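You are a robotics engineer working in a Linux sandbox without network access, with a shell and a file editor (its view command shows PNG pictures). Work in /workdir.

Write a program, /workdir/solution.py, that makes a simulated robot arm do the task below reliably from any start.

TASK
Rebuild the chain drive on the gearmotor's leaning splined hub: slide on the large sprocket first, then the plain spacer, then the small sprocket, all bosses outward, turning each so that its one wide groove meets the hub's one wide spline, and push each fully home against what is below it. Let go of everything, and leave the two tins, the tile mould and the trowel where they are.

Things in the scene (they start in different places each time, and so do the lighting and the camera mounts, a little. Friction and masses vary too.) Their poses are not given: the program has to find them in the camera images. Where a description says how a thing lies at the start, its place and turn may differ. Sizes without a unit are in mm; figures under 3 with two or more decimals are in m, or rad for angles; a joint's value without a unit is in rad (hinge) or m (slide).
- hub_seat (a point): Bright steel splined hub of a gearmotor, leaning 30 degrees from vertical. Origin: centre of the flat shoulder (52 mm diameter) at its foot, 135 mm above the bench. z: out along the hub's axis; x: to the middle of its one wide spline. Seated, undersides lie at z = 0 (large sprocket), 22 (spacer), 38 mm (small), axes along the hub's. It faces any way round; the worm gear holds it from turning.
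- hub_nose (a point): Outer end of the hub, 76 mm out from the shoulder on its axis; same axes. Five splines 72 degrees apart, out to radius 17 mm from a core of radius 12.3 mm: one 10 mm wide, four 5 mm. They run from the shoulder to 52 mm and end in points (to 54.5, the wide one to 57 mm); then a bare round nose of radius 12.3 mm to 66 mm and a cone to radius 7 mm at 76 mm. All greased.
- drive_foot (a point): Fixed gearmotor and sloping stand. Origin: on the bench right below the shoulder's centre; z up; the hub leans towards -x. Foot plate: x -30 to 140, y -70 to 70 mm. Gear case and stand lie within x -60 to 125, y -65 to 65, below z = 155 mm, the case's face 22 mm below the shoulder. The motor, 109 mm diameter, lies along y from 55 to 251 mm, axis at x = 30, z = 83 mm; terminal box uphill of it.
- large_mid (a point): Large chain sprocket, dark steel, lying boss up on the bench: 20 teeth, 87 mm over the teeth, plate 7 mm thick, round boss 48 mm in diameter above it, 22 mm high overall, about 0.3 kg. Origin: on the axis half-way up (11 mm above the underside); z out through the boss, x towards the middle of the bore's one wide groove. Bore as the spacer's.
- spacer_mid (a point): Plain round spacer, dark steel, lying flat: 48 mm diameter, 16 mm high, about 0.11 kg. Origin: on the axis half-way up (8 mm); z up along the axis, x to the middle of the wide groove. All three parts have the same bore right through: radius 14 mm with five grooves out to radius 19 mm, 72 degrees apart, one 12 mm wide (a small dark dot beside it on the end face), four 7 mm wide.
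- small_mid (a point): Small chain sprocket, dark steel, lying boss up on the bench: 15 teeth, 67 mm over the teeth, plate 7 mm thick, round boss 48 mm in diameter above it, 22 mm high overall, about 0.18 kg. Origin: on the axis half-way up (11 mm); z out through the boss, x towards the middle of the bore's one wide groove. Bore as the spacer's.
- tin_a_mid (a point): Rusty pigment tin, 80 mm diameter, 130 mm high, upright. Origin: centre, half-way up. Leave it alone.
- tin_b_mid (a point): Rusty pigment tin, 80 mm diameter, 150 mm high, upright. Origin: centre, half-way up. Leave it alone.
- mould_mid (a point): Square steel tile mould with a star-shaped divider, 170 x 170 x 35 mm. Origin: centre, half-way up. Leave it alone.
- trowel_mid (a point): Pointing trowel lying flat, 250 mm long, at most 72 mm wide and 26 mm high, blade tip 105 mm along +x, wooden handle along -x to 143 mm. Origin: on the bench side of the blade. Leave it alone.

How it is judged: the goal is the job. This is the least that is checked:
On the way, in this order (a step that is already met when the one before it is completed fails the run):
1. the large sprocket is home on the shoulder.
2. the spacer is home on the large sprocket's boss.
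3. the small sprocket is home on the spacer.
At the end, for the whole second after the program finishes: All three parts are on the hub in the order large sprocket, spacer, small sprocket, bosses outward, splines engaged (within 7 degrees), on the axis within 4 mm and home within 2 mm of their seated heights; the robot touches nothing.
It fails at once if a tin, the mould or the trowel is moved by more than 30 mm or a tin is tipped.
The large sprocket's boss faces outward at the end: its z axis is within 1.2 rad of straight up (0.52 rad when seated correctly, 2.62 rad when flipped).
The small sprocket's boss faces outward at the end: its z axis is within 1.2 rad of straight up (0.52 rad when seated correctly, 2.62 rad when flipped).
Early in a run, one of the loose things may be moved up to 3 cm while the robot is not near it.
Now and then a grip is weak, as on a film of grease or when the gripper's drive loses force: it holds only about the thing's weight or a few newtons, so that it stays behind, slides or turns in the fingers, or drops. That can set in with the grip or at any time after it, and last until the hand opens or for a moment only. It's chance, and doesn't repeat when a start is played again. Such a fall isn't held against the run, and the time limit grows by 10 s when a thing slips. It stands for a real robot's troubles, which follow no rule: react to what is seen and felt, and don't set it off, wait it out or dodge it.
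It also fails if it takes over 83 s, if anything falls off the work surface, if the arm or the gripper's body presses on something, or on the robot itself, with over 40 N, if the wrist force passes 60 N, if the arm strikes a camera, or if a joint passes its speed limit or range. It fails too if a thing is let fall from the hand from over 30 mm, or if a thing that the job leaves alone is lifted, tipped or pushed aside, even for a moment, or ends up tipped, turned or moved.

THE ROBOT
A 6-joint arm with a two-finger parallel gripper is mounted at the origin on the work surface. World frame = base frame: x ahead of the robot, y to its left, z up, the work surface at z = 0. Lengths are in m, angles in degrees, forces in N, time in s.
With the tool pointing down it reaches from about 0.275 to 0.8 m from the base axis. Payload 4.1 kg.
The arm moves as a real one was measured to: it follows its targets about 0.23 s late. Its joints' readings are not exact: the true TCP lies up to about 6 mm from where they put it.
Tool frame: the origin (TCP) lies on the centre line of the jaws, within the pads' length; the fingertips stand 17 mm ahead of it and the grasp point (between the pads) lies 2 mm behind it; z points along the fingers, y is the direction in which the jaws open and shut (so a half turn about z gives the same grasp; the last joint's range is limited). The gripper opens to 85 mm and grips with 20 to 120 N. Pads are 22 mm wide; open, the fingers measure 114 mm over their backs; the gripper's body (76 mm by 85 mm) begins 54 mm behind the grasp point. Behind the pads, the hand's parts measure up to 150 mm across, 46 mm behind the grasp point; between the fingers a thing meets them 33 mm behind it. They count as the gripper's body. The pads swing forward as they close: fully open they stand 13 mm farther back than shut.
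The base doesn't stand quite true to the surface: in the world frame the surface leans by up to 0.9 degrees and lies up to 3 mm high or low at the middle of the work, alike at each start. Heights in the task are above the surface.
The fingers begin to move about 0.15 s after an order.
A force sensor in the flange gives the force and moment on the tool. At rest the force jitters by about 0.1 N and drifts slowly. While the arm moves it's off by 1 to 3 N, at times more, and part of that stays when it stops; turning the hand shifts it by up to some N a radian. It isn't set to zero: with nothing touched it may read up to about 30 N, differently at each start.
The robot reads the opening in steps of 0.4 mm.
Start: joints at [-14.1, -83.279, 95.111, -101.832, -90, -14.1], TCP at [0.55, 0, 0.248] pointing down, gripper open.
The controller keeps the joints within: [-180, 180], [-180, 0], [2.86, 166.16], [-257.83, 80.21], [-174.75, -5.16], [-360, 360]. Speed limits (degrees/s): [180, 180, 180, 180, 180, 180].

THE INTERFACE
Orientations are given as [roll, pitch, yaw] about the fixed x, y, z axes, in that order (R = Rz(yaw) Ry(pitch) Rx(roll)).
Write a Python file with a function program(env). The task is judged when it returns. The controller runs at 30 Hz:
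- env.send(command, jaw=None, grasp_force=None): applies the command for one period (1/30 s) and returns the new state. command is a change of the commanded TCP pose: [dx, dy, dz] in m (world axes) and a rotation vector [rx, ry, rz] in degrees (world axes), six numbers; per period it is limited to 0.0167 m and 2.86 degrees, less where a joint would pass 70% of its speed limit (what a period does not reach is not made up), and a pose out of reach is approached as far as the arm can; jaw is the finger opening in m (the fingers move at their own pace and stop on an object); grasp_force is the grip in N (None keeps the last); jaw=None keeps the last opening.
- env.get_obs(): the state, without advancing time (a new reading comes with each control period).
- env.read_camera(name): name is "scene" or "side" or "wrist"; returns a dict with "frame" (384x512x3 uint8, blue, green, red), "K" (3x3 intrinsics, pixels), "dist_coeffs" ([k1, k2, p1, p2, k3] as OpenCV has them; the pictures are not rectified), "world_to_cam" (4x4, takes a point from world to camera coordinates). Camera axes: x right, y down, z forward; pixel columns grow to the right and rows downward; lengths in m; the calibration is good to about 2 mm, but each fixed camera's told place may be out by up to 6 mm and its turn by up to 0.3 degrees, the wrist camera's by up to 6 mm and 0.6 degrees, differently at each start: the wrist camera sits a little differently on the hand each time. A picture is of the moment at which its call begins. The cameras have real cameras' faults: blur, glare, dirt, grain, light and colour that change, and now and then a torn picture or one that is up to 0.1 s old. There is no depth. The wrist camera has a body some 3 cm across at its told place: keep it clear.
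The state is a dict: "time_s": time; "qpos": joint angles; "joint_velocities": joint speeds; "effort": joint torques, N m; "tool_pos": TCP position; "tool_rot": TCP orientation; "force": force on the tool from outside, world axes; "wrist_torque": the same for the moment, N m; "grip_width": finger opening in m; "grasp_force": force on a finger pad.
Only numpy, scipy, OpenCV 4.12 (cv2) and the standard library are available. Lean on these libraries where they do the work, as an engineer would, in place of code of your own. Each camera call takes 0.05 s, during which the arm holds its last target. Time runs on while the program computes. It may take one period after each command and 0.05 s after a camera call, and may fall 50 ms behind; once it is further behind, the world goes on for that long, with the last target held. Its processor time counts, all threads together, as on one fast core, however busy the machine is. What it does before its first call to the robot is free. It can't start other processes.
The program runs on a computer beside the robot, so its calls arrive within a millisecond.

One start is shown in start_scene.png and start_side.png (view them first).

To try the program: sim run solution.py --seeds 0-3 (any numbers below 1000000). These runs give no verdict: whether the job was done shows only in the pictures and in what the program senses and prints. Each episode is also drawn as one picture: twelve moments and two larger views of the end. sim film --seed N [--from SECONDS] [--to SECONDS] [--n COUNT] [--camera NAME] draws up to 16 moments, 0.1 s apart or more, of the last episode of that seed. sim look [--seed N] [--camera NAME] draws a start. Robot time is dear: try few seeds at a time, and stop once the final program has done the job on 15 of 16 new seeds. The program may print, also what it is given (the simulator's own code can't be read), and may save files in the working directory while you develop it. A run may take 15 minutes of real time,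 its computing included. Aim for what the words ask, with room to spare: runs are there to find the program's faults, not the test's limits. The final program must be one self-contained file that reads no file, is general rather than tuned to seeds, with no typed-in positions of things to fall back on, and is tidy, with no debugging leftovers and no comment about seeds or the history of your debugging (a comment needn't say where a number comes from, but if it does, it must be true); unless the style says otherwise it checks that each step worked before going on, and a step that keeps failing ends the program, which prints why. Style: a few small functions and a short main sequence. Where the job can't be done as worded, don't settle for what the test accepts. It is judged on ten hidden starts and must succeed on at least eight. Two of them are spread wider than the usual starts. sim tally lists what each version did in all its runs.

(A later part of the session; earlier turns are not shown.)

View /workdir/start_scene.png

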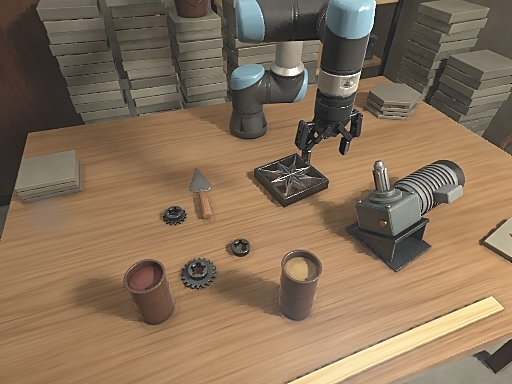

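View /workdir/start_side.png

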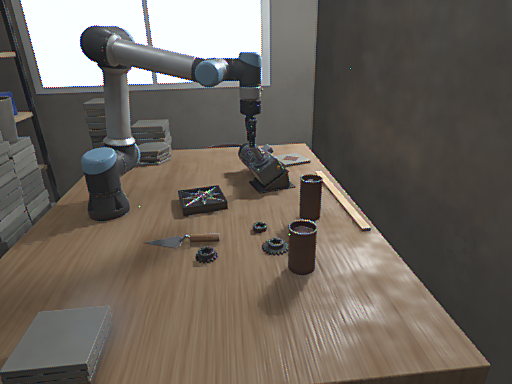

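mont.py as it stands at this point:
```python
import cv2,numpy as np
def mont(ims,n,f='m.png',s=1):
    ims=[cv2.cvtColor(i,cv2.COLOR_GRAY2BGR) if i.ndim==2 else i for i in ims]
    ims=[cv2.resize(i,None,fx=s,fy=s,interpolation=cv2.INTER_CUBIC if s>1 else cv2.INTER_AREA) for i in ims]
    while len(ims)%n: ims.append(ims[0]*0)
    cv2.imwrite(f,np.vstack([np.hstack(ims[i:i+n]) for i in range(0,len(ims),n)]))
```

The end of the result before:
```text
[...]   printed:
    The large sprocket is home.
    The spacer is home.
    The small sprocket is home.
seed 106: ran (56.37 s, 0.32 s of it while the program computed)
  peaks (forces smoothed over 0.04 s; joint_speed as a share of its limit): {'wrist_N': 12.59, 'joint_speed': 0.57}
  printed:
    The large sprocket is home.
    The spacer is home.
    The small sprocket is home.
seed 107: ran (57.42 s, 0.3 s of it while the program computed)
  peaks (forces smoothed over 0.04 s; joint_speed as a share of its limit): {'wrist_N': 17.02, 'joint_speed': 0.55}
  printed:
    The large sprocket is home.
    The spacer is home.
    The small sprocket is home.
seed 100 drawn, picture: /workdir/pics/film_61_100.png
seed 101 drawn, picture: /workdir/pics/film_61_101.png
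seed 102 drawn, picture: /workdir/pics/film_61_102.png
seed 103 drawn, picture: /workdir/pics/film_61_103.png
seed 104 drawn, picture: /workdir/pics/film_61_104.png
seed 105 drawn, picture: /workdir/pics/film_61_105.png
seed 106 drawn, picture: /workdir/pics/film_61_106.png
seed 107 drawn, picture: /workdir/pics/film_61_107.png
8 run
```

```bash
cd /workdir; sim run solution.py --seeds 108-115 | tee f2.log | grep -v "drawn\|printed"; cat > chk.py <<'E'
import sys,glob;from mont import *
A=[];B=[]
for i in range(int(sys.argv[1]),int(sys.argv[2])+1):
    im=cv2.imread(sorted(glob.glob(f'pics/film_*_{i}.png'))[-1])
    a=im[800:1020,150:390].copy();cv2.putText(a,str(i),(4,16),0,.6,(0,0,255),2);A.append(a)
    s,e=im[:225,:300],im[450:675,900:];g=lambda x:cv2.cvtColor(x,cv2.COLOR_BGR2GRAY);B.append(cv2.merge([g(e),g(e),g(s)])[50:205,40:])
mont(A,4,s=1.9);mont(B,4,'m2.png',1.9)
E
python3 chk.py 100 115
```

View /workdir/m.png

View /workdir/m2.png

```text
seed 108: ran (56.56 s, 0.38 s of it while the program computed)
  peaks (forces smoothed over 0.04 s; joint_speed as a share of its limit): {'wrist_N': 18.83, 'joint_speed': 0.62}
    The large sprocket is home.
    The spacer is home.
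    The small sprocket is home.
seed 109: ran (77.25 s, 0.32 s of it while the program computed)
  peaks (forces smoothed over 0.04 s; joint_speed as a share of its limit): {'wrist_N': 17.82, 'joint_speed': 0.59}
    Mishap: the large sprocket slipped out of the hand.
    The large sprocket is home.
    Mishap: the spacer slipped in the hand on the hub.
    The spacer is home.
    The small sprocket is home.
seed 110: ran (56.48 s, 0.37 s of it while the program computed)
  peaks (forces smoothed over 0.04 s; joint_speed as a share of its limit): {'wrist_N': 18.46, 'joint_speed': 0.6}
    The large sprocket is home.
    The spacer is home.
    The small sprocket is home.
seed 111: ran (65.88 s, 0.37 s of it while the program computed)
  peaks (forces smoothed over 0.04 s; joint_speed as a share of its limit): {'wrist_N': 21.71, 'joint_speed': 0.51}
    The large sprocket is home.
    The spacer is home.
    Mishap: the small sprocket slipped in the hand on the hub.
    The small sprocket is home.
seed 112: ran (58.38 s, 0.33 s of it while the program computed)
  peaks (forces smoothed over 0.04 s; joint_speed as a share of its limit): {'wrist_N': 19.01, 'joint_speed': 0.55}
    The large sprocket is home.
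    The spacer is home.
    The small sprocket is home.
seed 113: ran (56.51 s, 0.29 s of it while the program computed)
  peaks (forces smoothed over 0.04 s; joint_speed as a share of its limit): {'wrist_N': 17.46, 'joint_speed': 0.51}
    The large sprocket is home.
    The spacer is home.
    The small sprocket is home.
seed 114: ran (58.46 s, 0.38 s of it while the program computed)
  peaks (forces smoothed over 0.04 s; joint_speed as a share of its limit): {'wrist_N': 16.17, 'joint_speed': 0.54}
    The large sprocket is home.
    The spacer is home.
    The small sprocket is home.
seed 115: ran (58.58 s, 0.29 s of it while the program computed)
  peaks (forces smoothed over 0.04 s; joint_speed as a share of its limit): {'wrist_N': 13.31, 'joint_speed': 0.52}
    The large sprocket is home.
    The spacer is home.
    The small sprocket is home.
8 run
```

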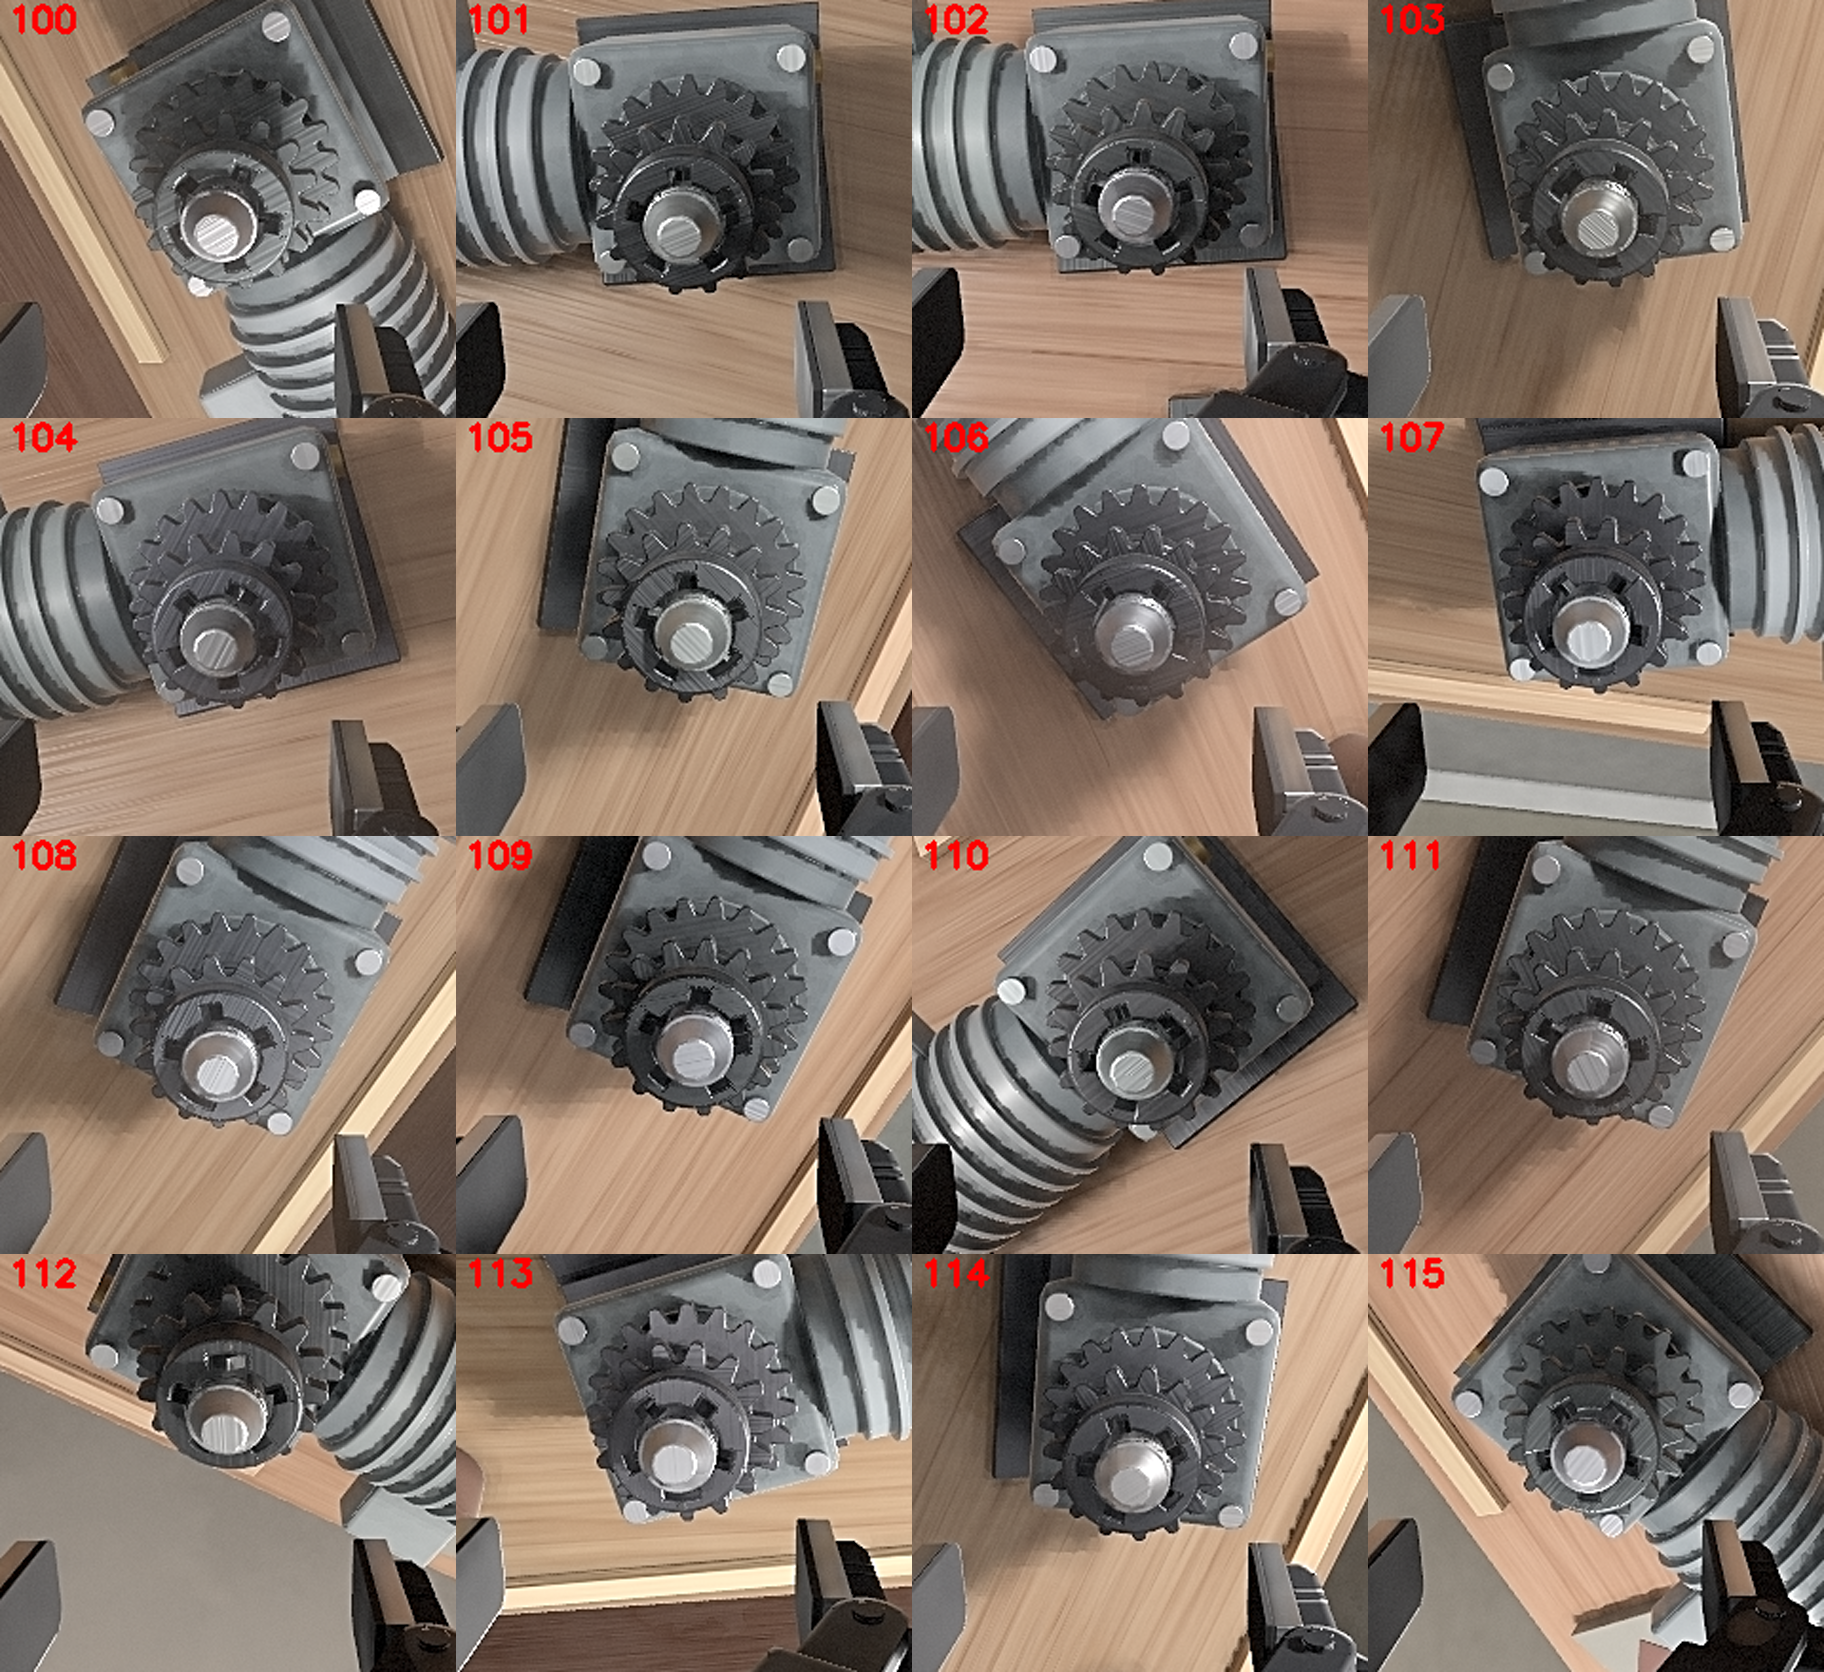

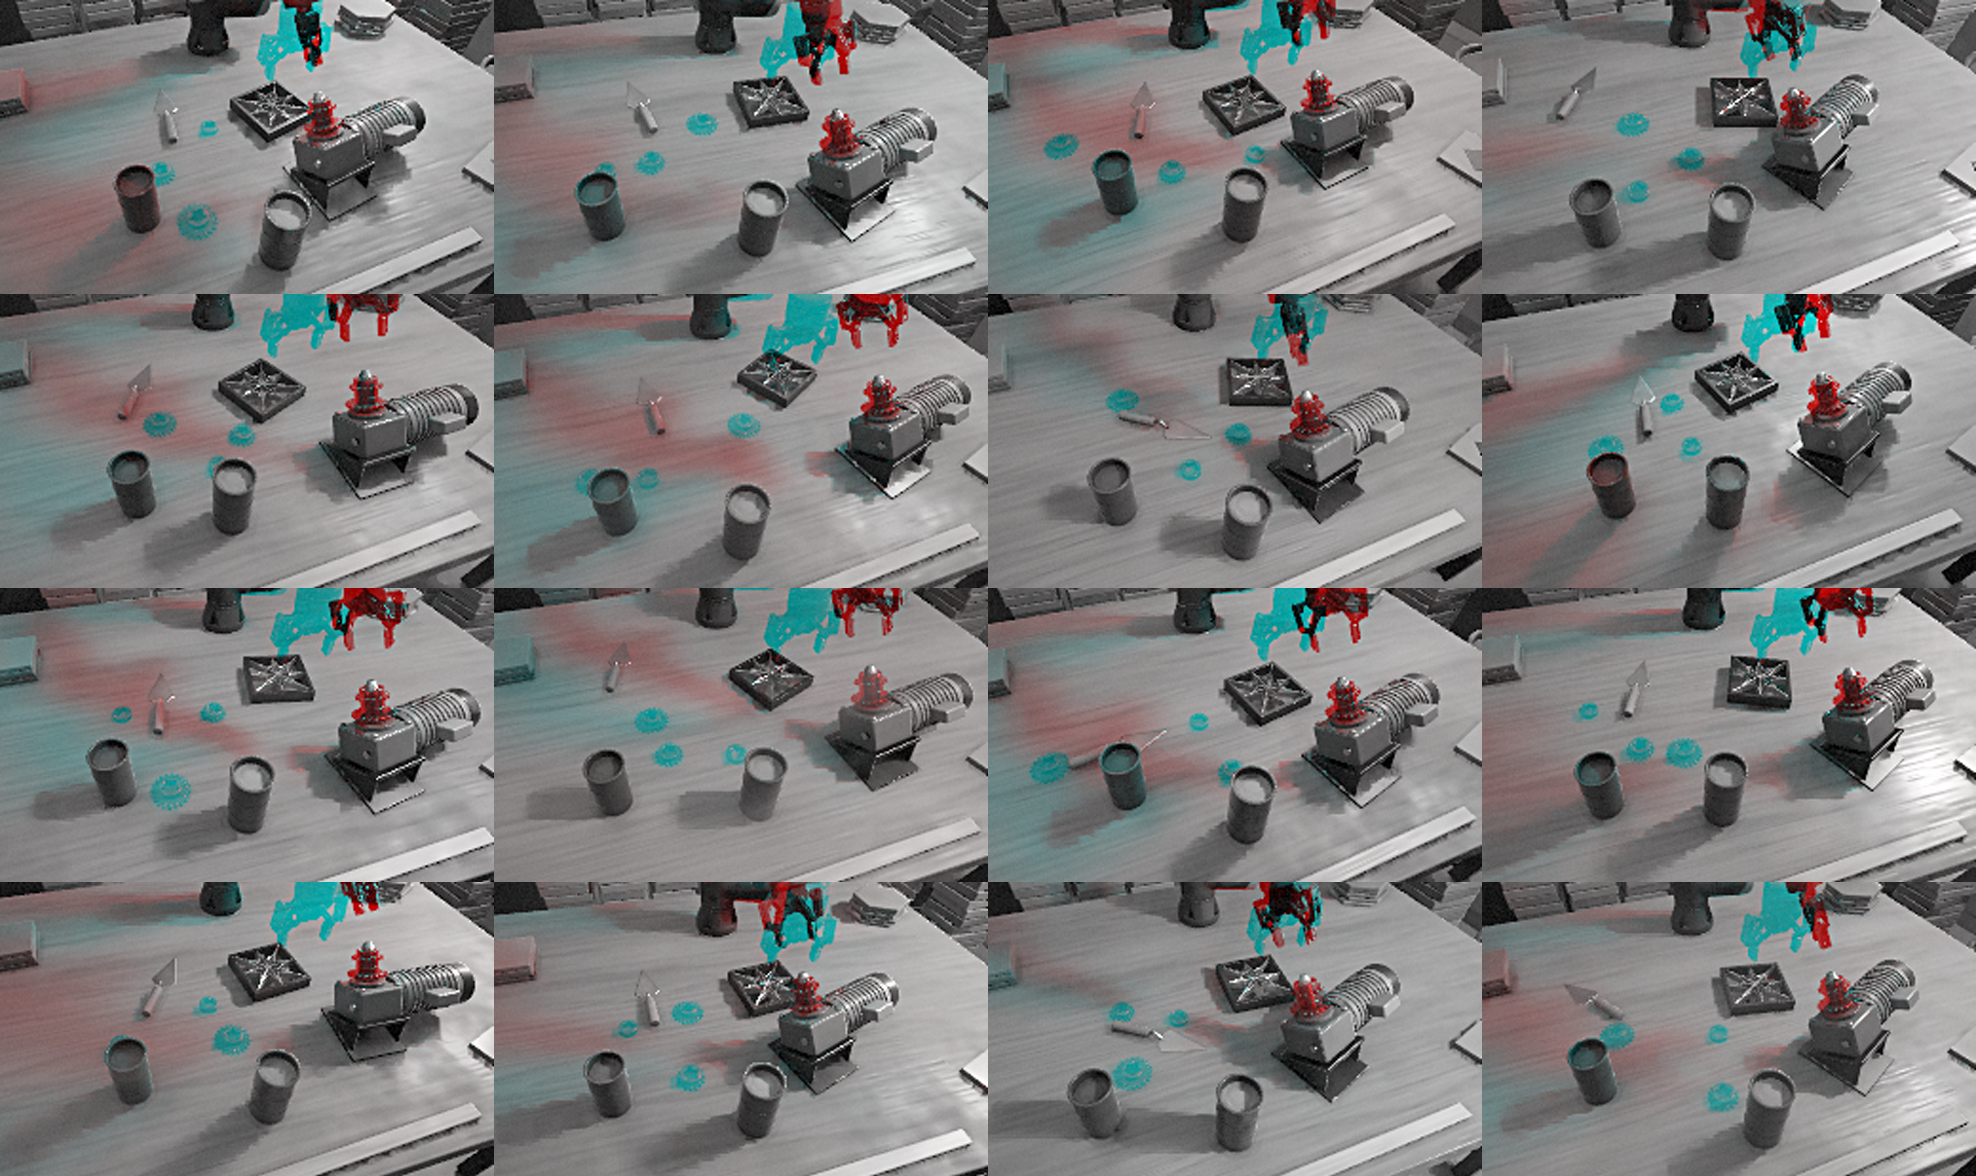

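```bash
cd /workdir; p=$(sim film --seed 109 --from 14.5 --to 19 --n 12 --camera scene | awk '{print $2}'); cp $p m.png; sim tally | cut -c1-220
```

View /workdir/m.png

```text
versions 1-3: 18 runs
version 4, p3.py: 8 runs, on seeds 0-7; peak wrist force 3 N, highest fall 0 mm, largest shift of a thing to be left alone 0 mm
version 5, trial.py: 3 runs, on seeds 1-3; peak wrist force 59 N, highest fall 119 mm, largest shift of a thing to be left alone 0 mm
version 6, trial.py: 6 runs, on seeds 4-9; peak wrist force 23 N, highest fall 0 mm, largest shift of a thing to be left alone 0 mm
version 7, trial.py: 8 runs, on seeds 10-17; peak wrist force 24 N, highest fall 0 mm, largest shift of a thing to be left alone 0 mm
version 8, trial.py: 1 runs, on seeds 17; peak wrist force 38 N, highest fall 30 mm, largest shift of a thing to be left alone 0 mm
version 9, trial.py: 1 runs, on seeds 18; peak wrist force 33 N, highest fall 169 mm, largest shift of a thing to be left alone 0 mm
version 10, trial.py: 1 runs, on seeds 17; peak wrist force 24 N, highest fall 2 mm, largest shift of a thing to be left alone 0 mm
version 11, trial.py: 1 runs, on seeds 19; peak wrist force 55 N, highest fall 7 mm, largest shift of a thing to be left alone 0 mm
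version 12, trial.py: 1 runs, on seeds 20; peak wrist force 18 N, highest fall 151 mm, largest shift of a thing to be left alone 0 mm
version 13, trial.py: 1 runs, on seeds 19; peak wrist force 38 N, highest fall 7 mm, largest shift of a thing to be left alone 0 mm
version 14, trial.py: 4 runs, on seeds 21-24; peak wrist force 17 N, highest fall 0 mm, largest shift of a thing to be left alone 0 mm
version 15, solution.py as it stands: 16 runs, on seeds 100-115; peak wrist force 23 N, highest fall 151 mm, largest shift of a thing to be left alone 2 mm
```

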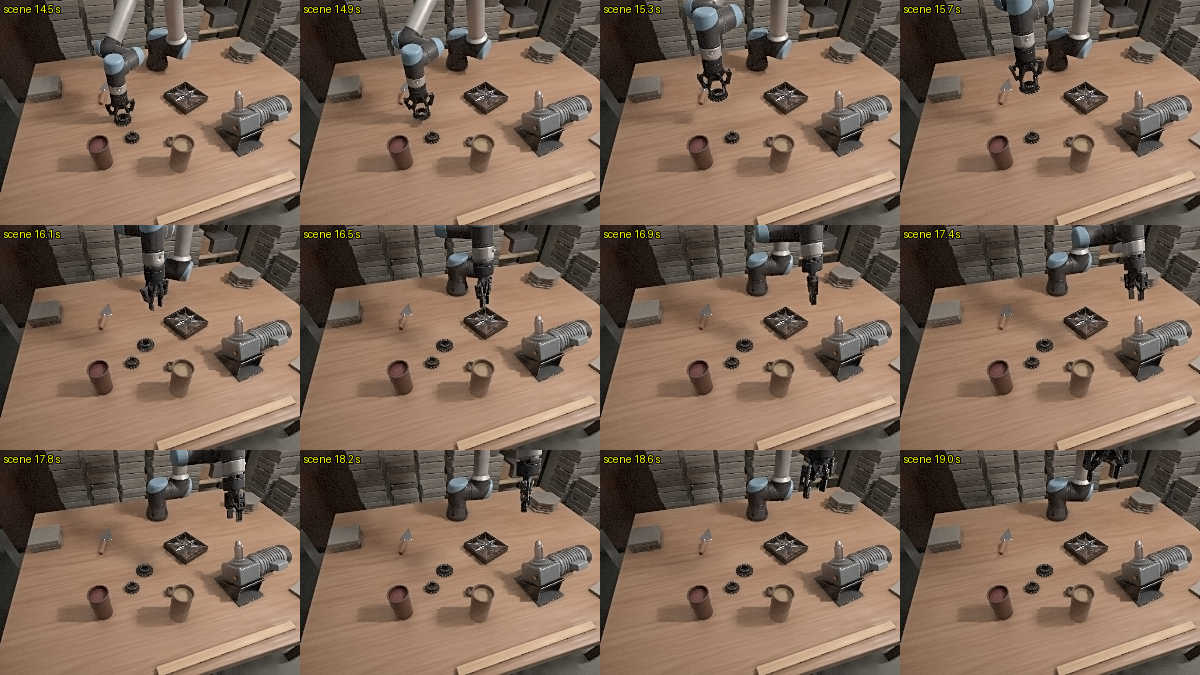

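```bash
cd /workdir; for s in $(seq 100 115); do p=$(sim film --seed $s --n 2 --camera scene | awk '{print $2}'); cp $p d/se_$s.png; done; python3 -c "
from mont import *
B=[]
for i in range(100,116):
    im=cv2.imread(f'd/se_{i}.png');h=im.shape[0];w=h*4//3
    if i==100: print(im.shape)
    s,e=np.float32(im[:,:w]),np.float32(im[:,w:2*w]);d=cv2.GaussianBlur(s-e,(0,0),.7);d-=cv2.GaussianBlur(d,(0,0),4)
    b=np.uint8(np.clip(s*.25+abs(d).max(2,keepdims=True)*12,0,255))[int(h*.33):int(h*.87),int(w*.15):int(w*.72)].copy();cv2.putText(b,str(i),(4,16),0,.6,(0,0,255),2);B.append(b)
mont(B,4,s=490/B[0].shape[1])"
```

View /workdir/m.png

```text
(450, 1200, 3)
```

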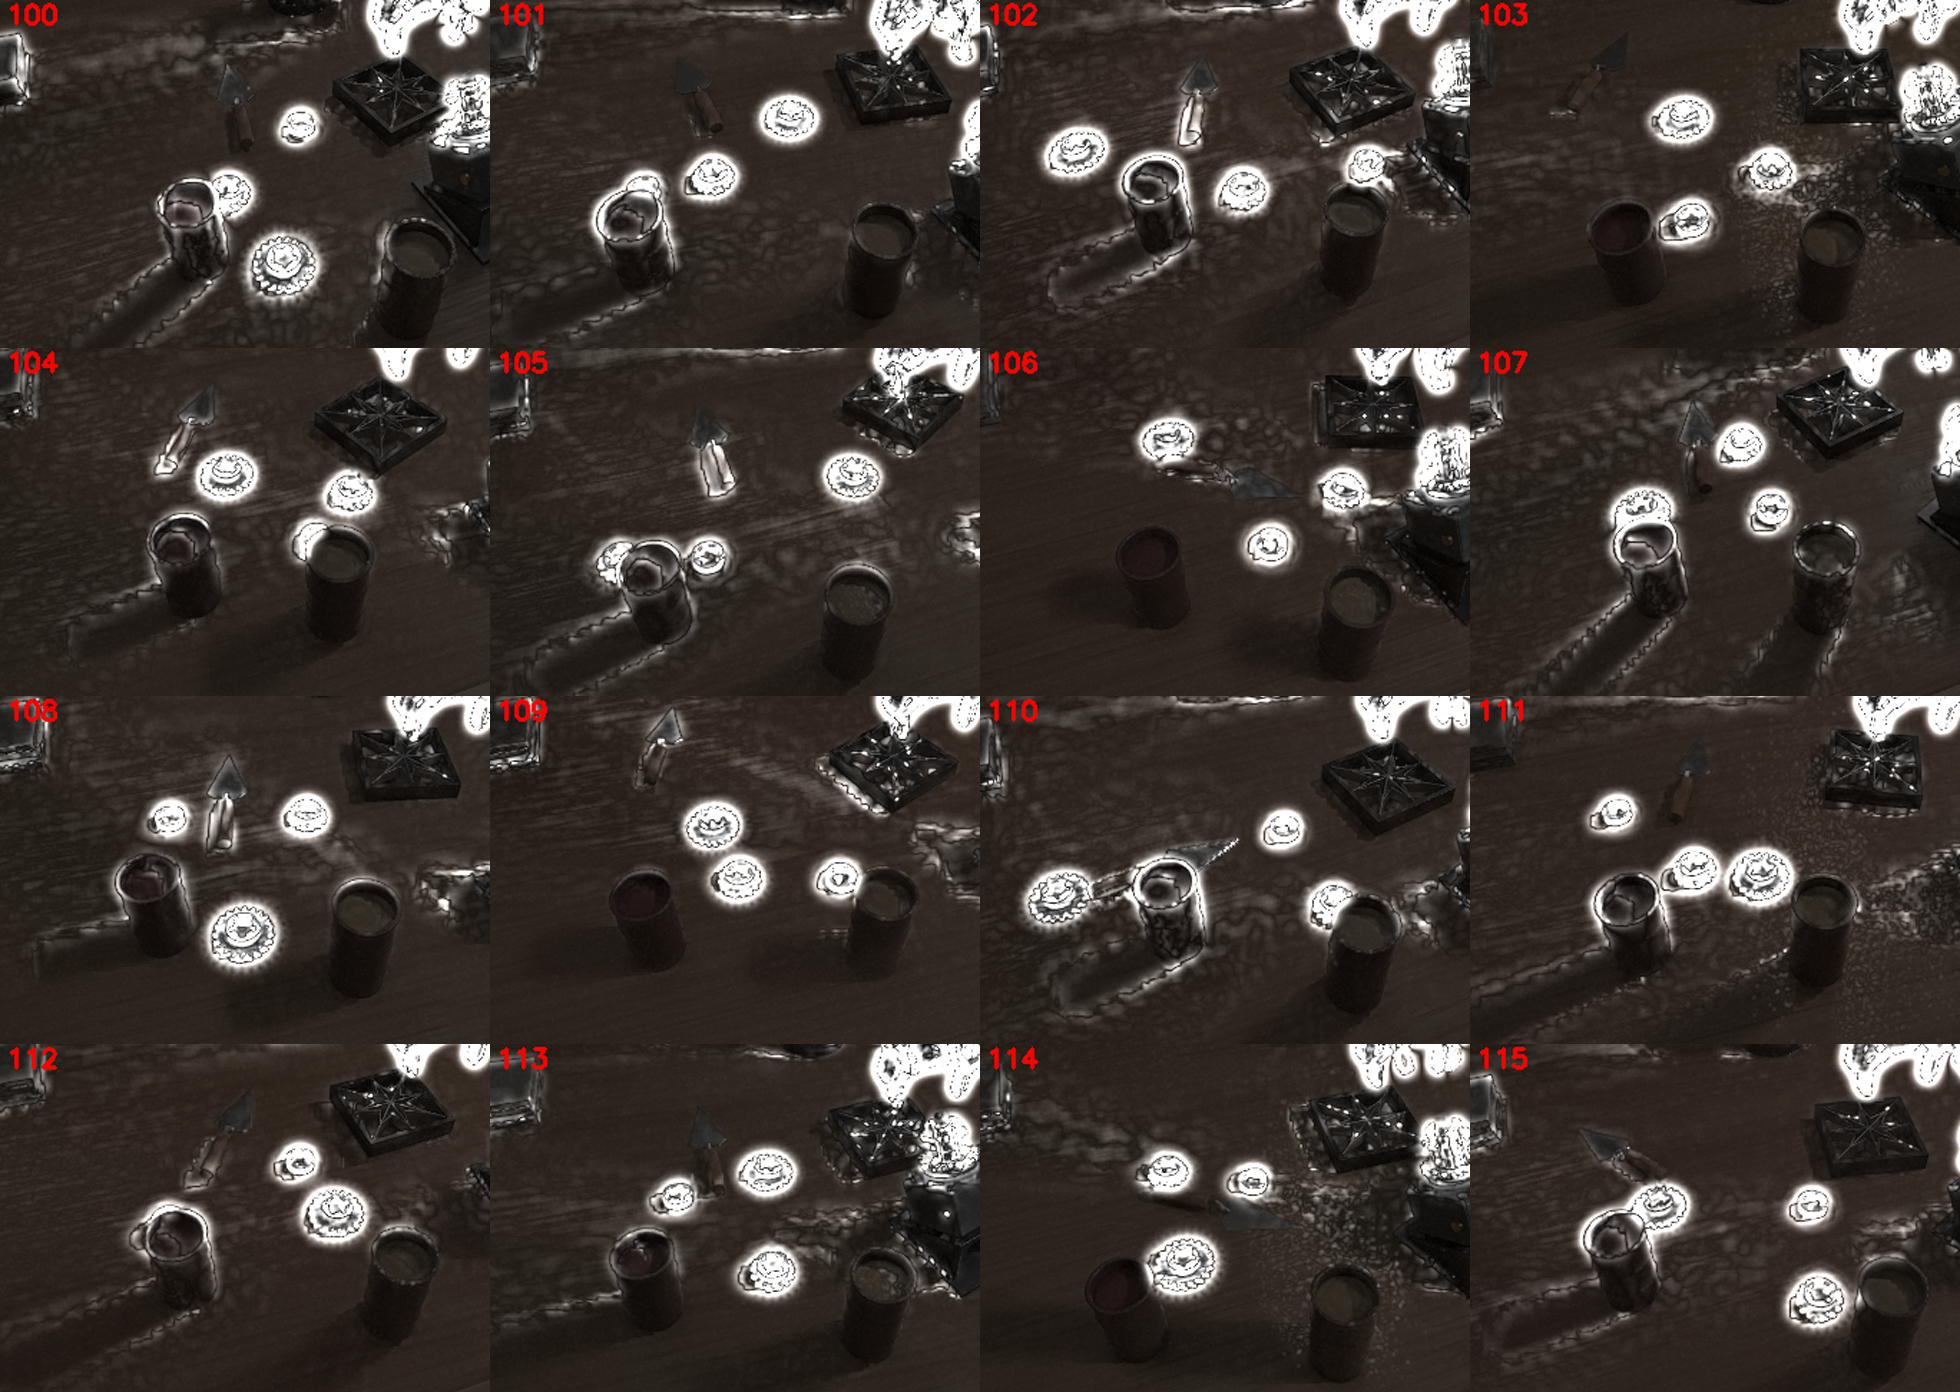

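```bash
cd /workdir; p=$(sim film --seed 110 --from 11.5 --to 17 --n 12 --camera wrist | awk '{print $2}'); cp $p m.png; python3 -c "
from mont import *
B=[]
for i,x,y in ((110,195,258),(107,198,290),(100,220,295),(115,185,285)):
  im=cv2.imread(f'd/se_{i}.png');B+=[im[y-45:y+45,x-60+o:x+60+o] for o in(0,600)]
mont(B,4,'m2.png',4)"
```

View /workdir/m.png

View /workdir/m2.png

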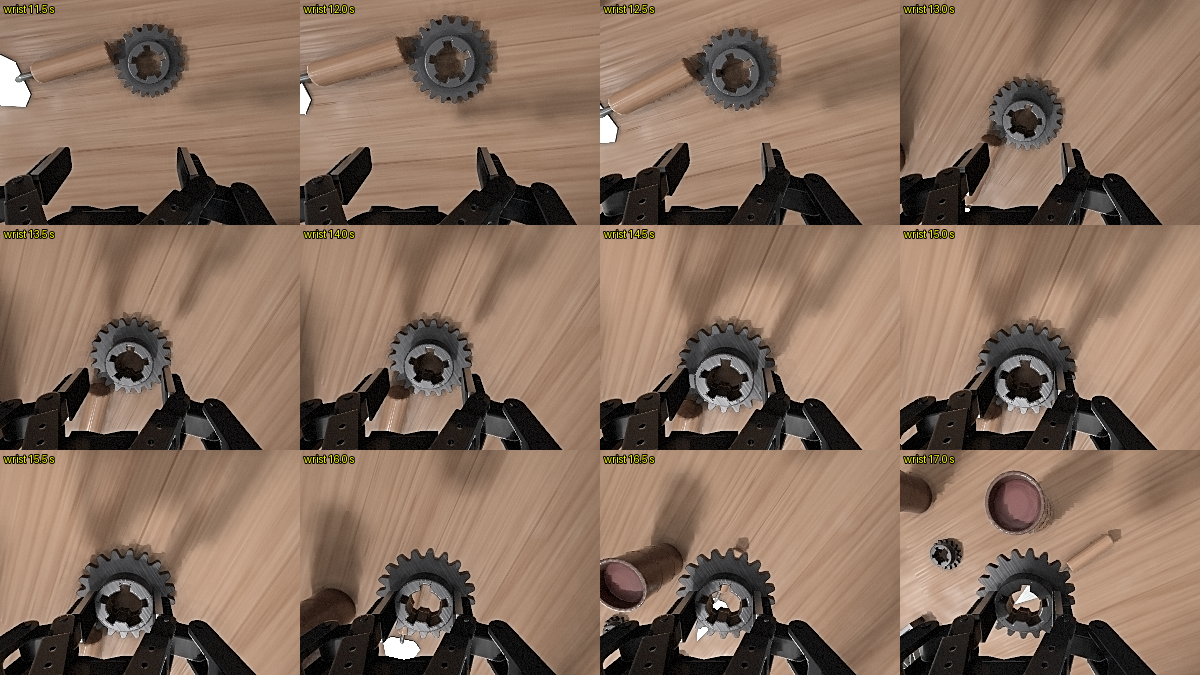

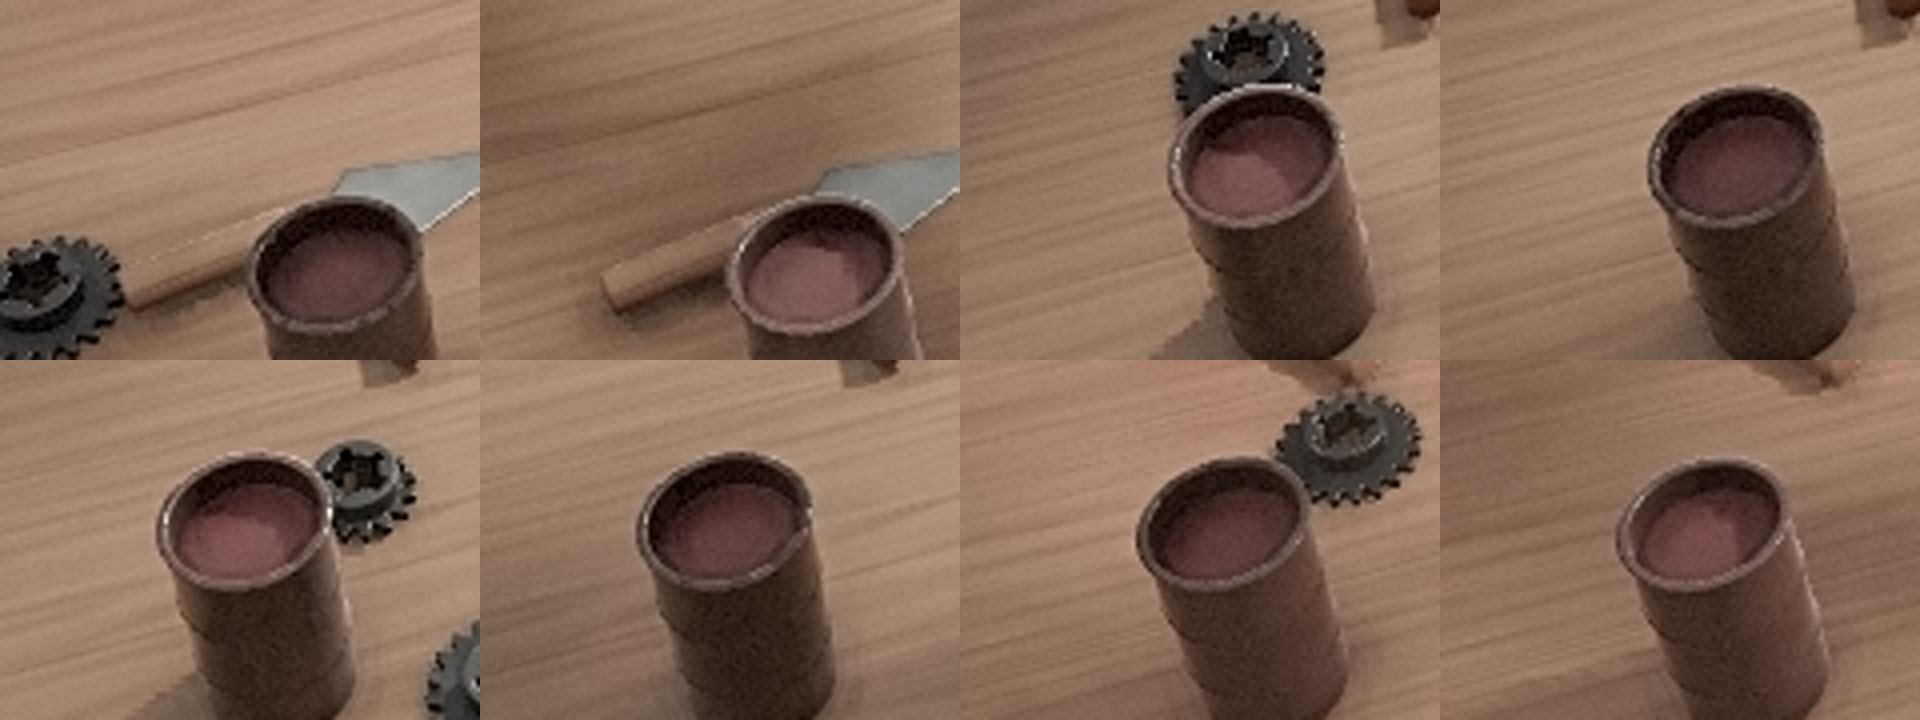

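```bash
cd /workdir; f(){ cp $(sim film --seed $1 --from $2 --to $3 --n $4 --camera $5 | awk '{print $2}') $6; }
f 110 15.5 15.8 4 scene d/a.png; f 110 15.5 15.8 4 wrist d/b.png
f 106 41 48 8 wrist d/c1.png; f 114 42 50 8 wrist d/c2.png; f 115 10.5 17 8 wrist d/c3.png; f 113 25.5 32 8 wrist d/c4.png
python3 -c "
from mont import *
a,b=cv2.imread('d/a.png'),cv2.imread('d/b.png');print(a.shape)
def tiles(a):
    if a.shape[0]>800: return [a[y:y+450,x:x+600] for y in(0,450) for x in(0,600)]
    return [cv2.resize(a[:,x:x+300],(600,450)) for x in range(0,1200,300)]
mont([cv2.resize(t[205:310,120:260],(480,360),interpolation=cv2.INTER_CUBIC) for t in tiles(a)]+[cv2.resize(t[210:450,90:410],(480,360)) for t in tiles(b)],4)
mont([cv2.imread(f'd/c{i}.png') for i in(1,2,3,4)],1,'m2.png')"
```

View /workdir/m.png

View /workdir/m2.png

```text
(900, 1200, 3)
```

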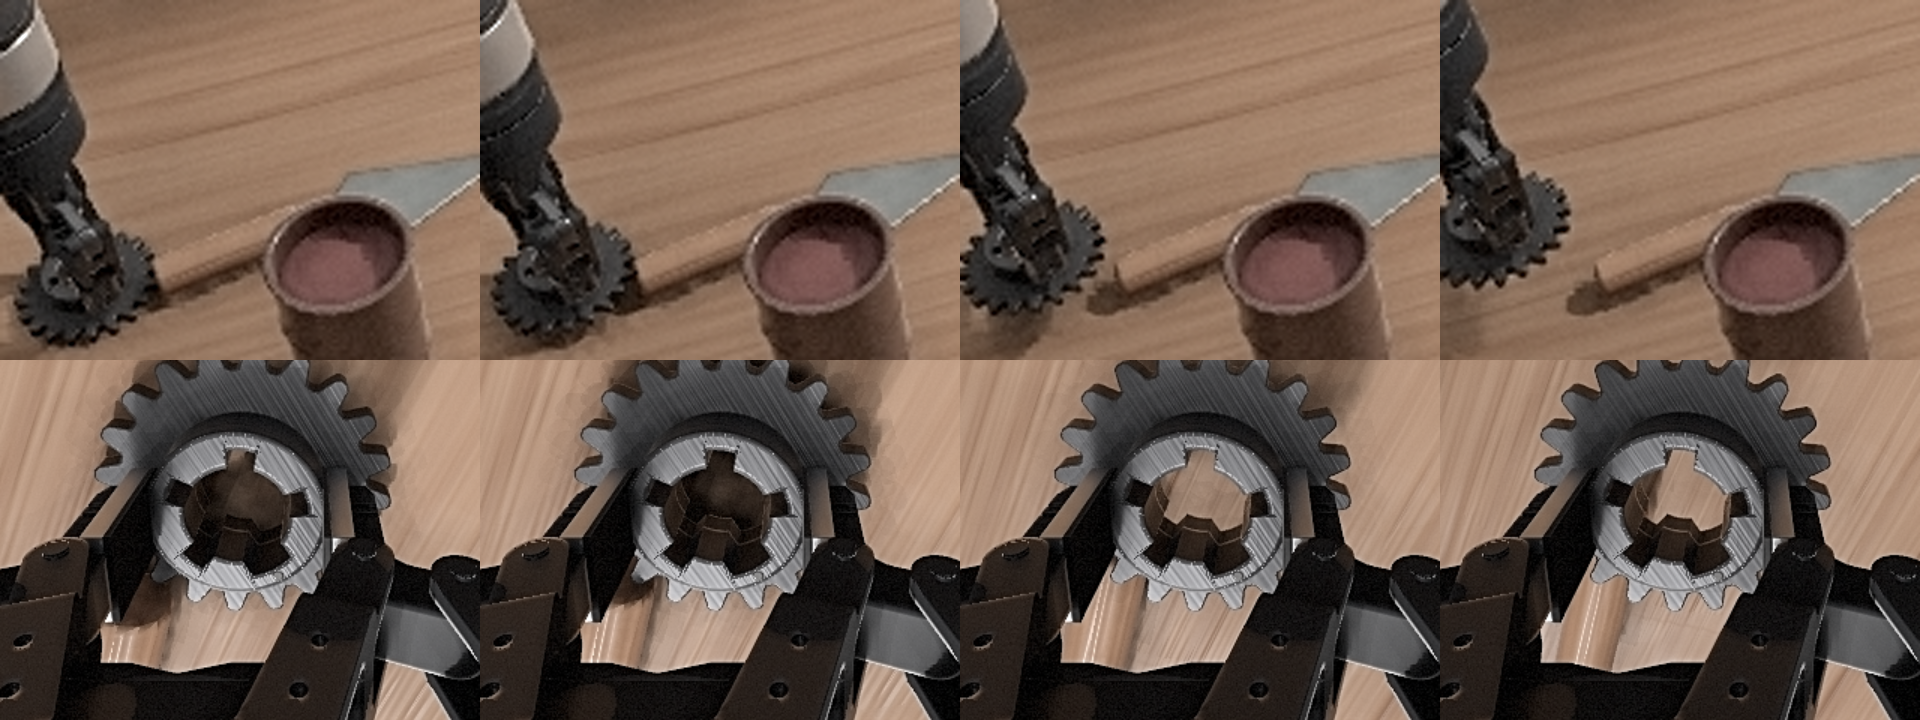

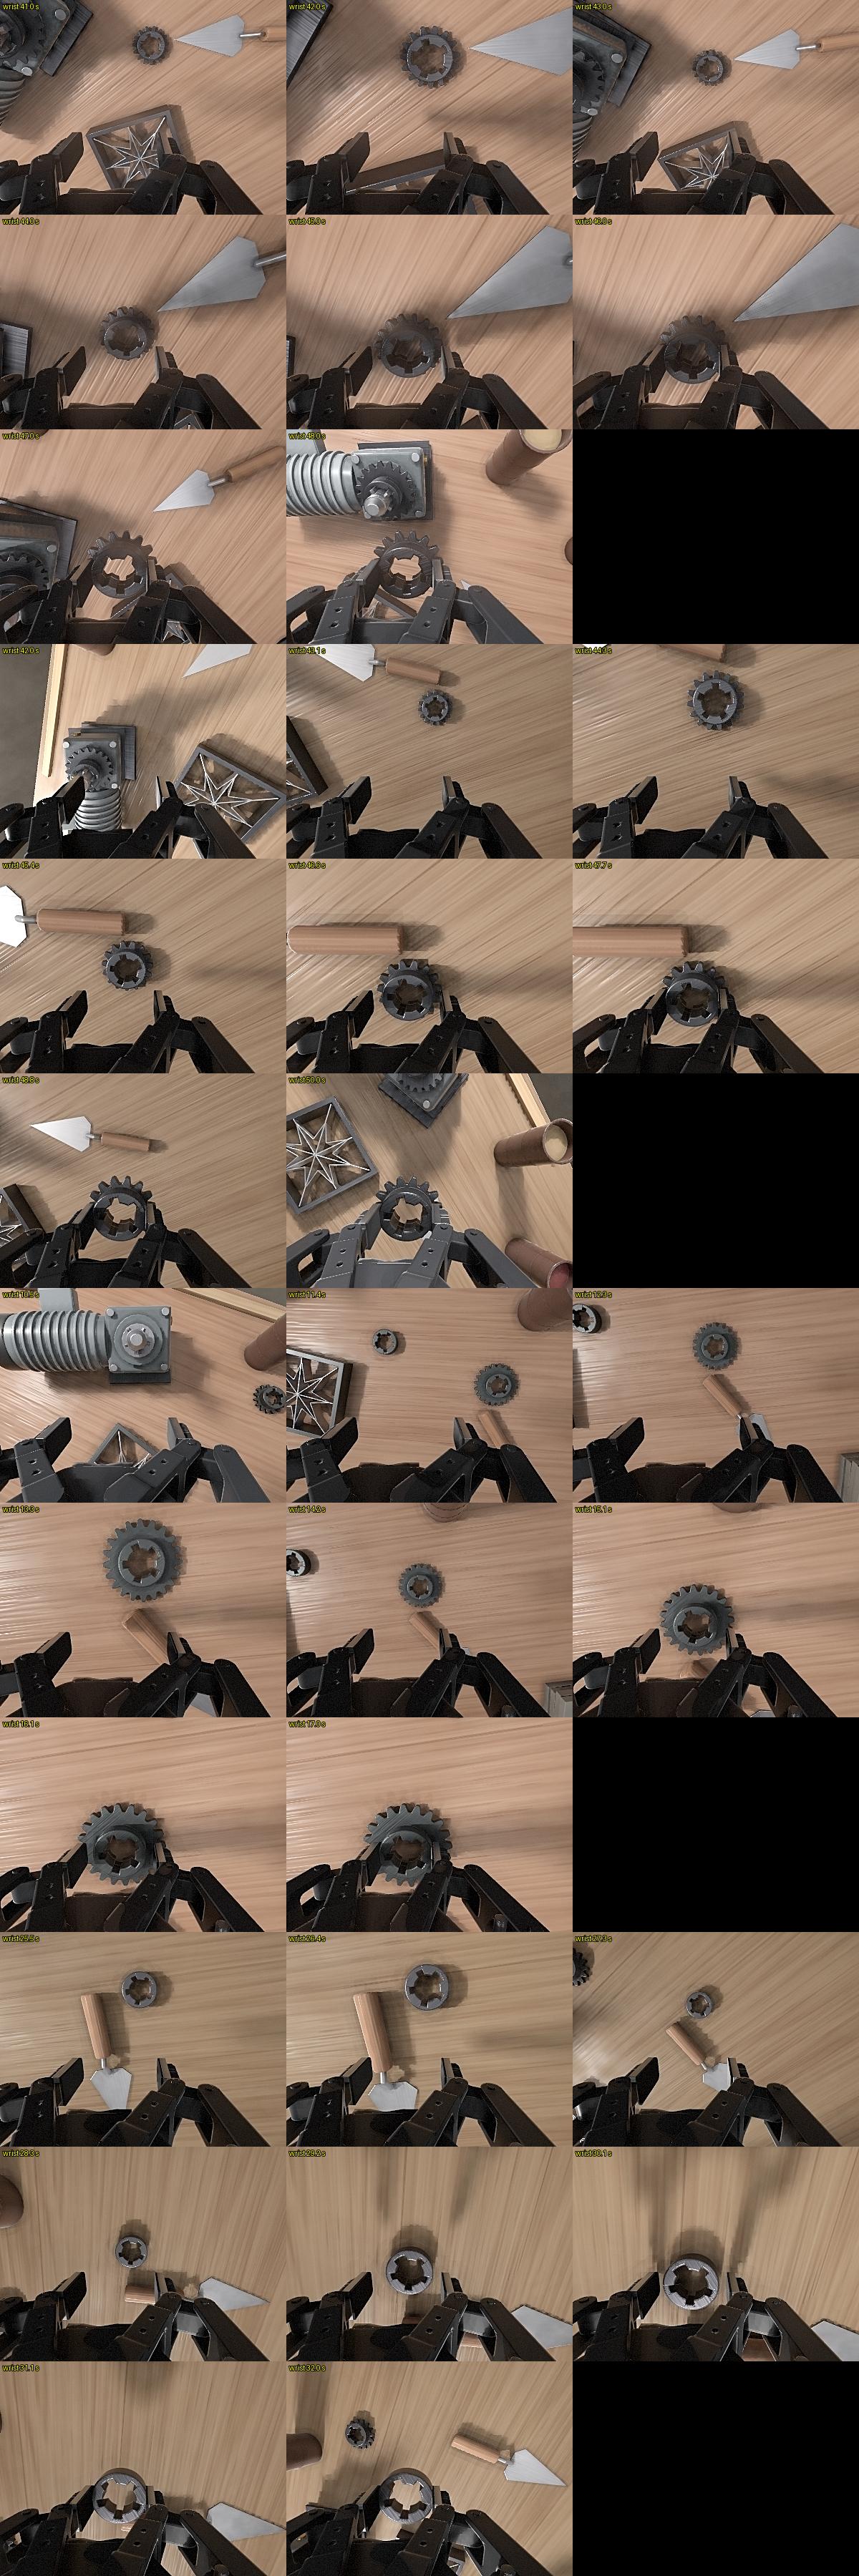

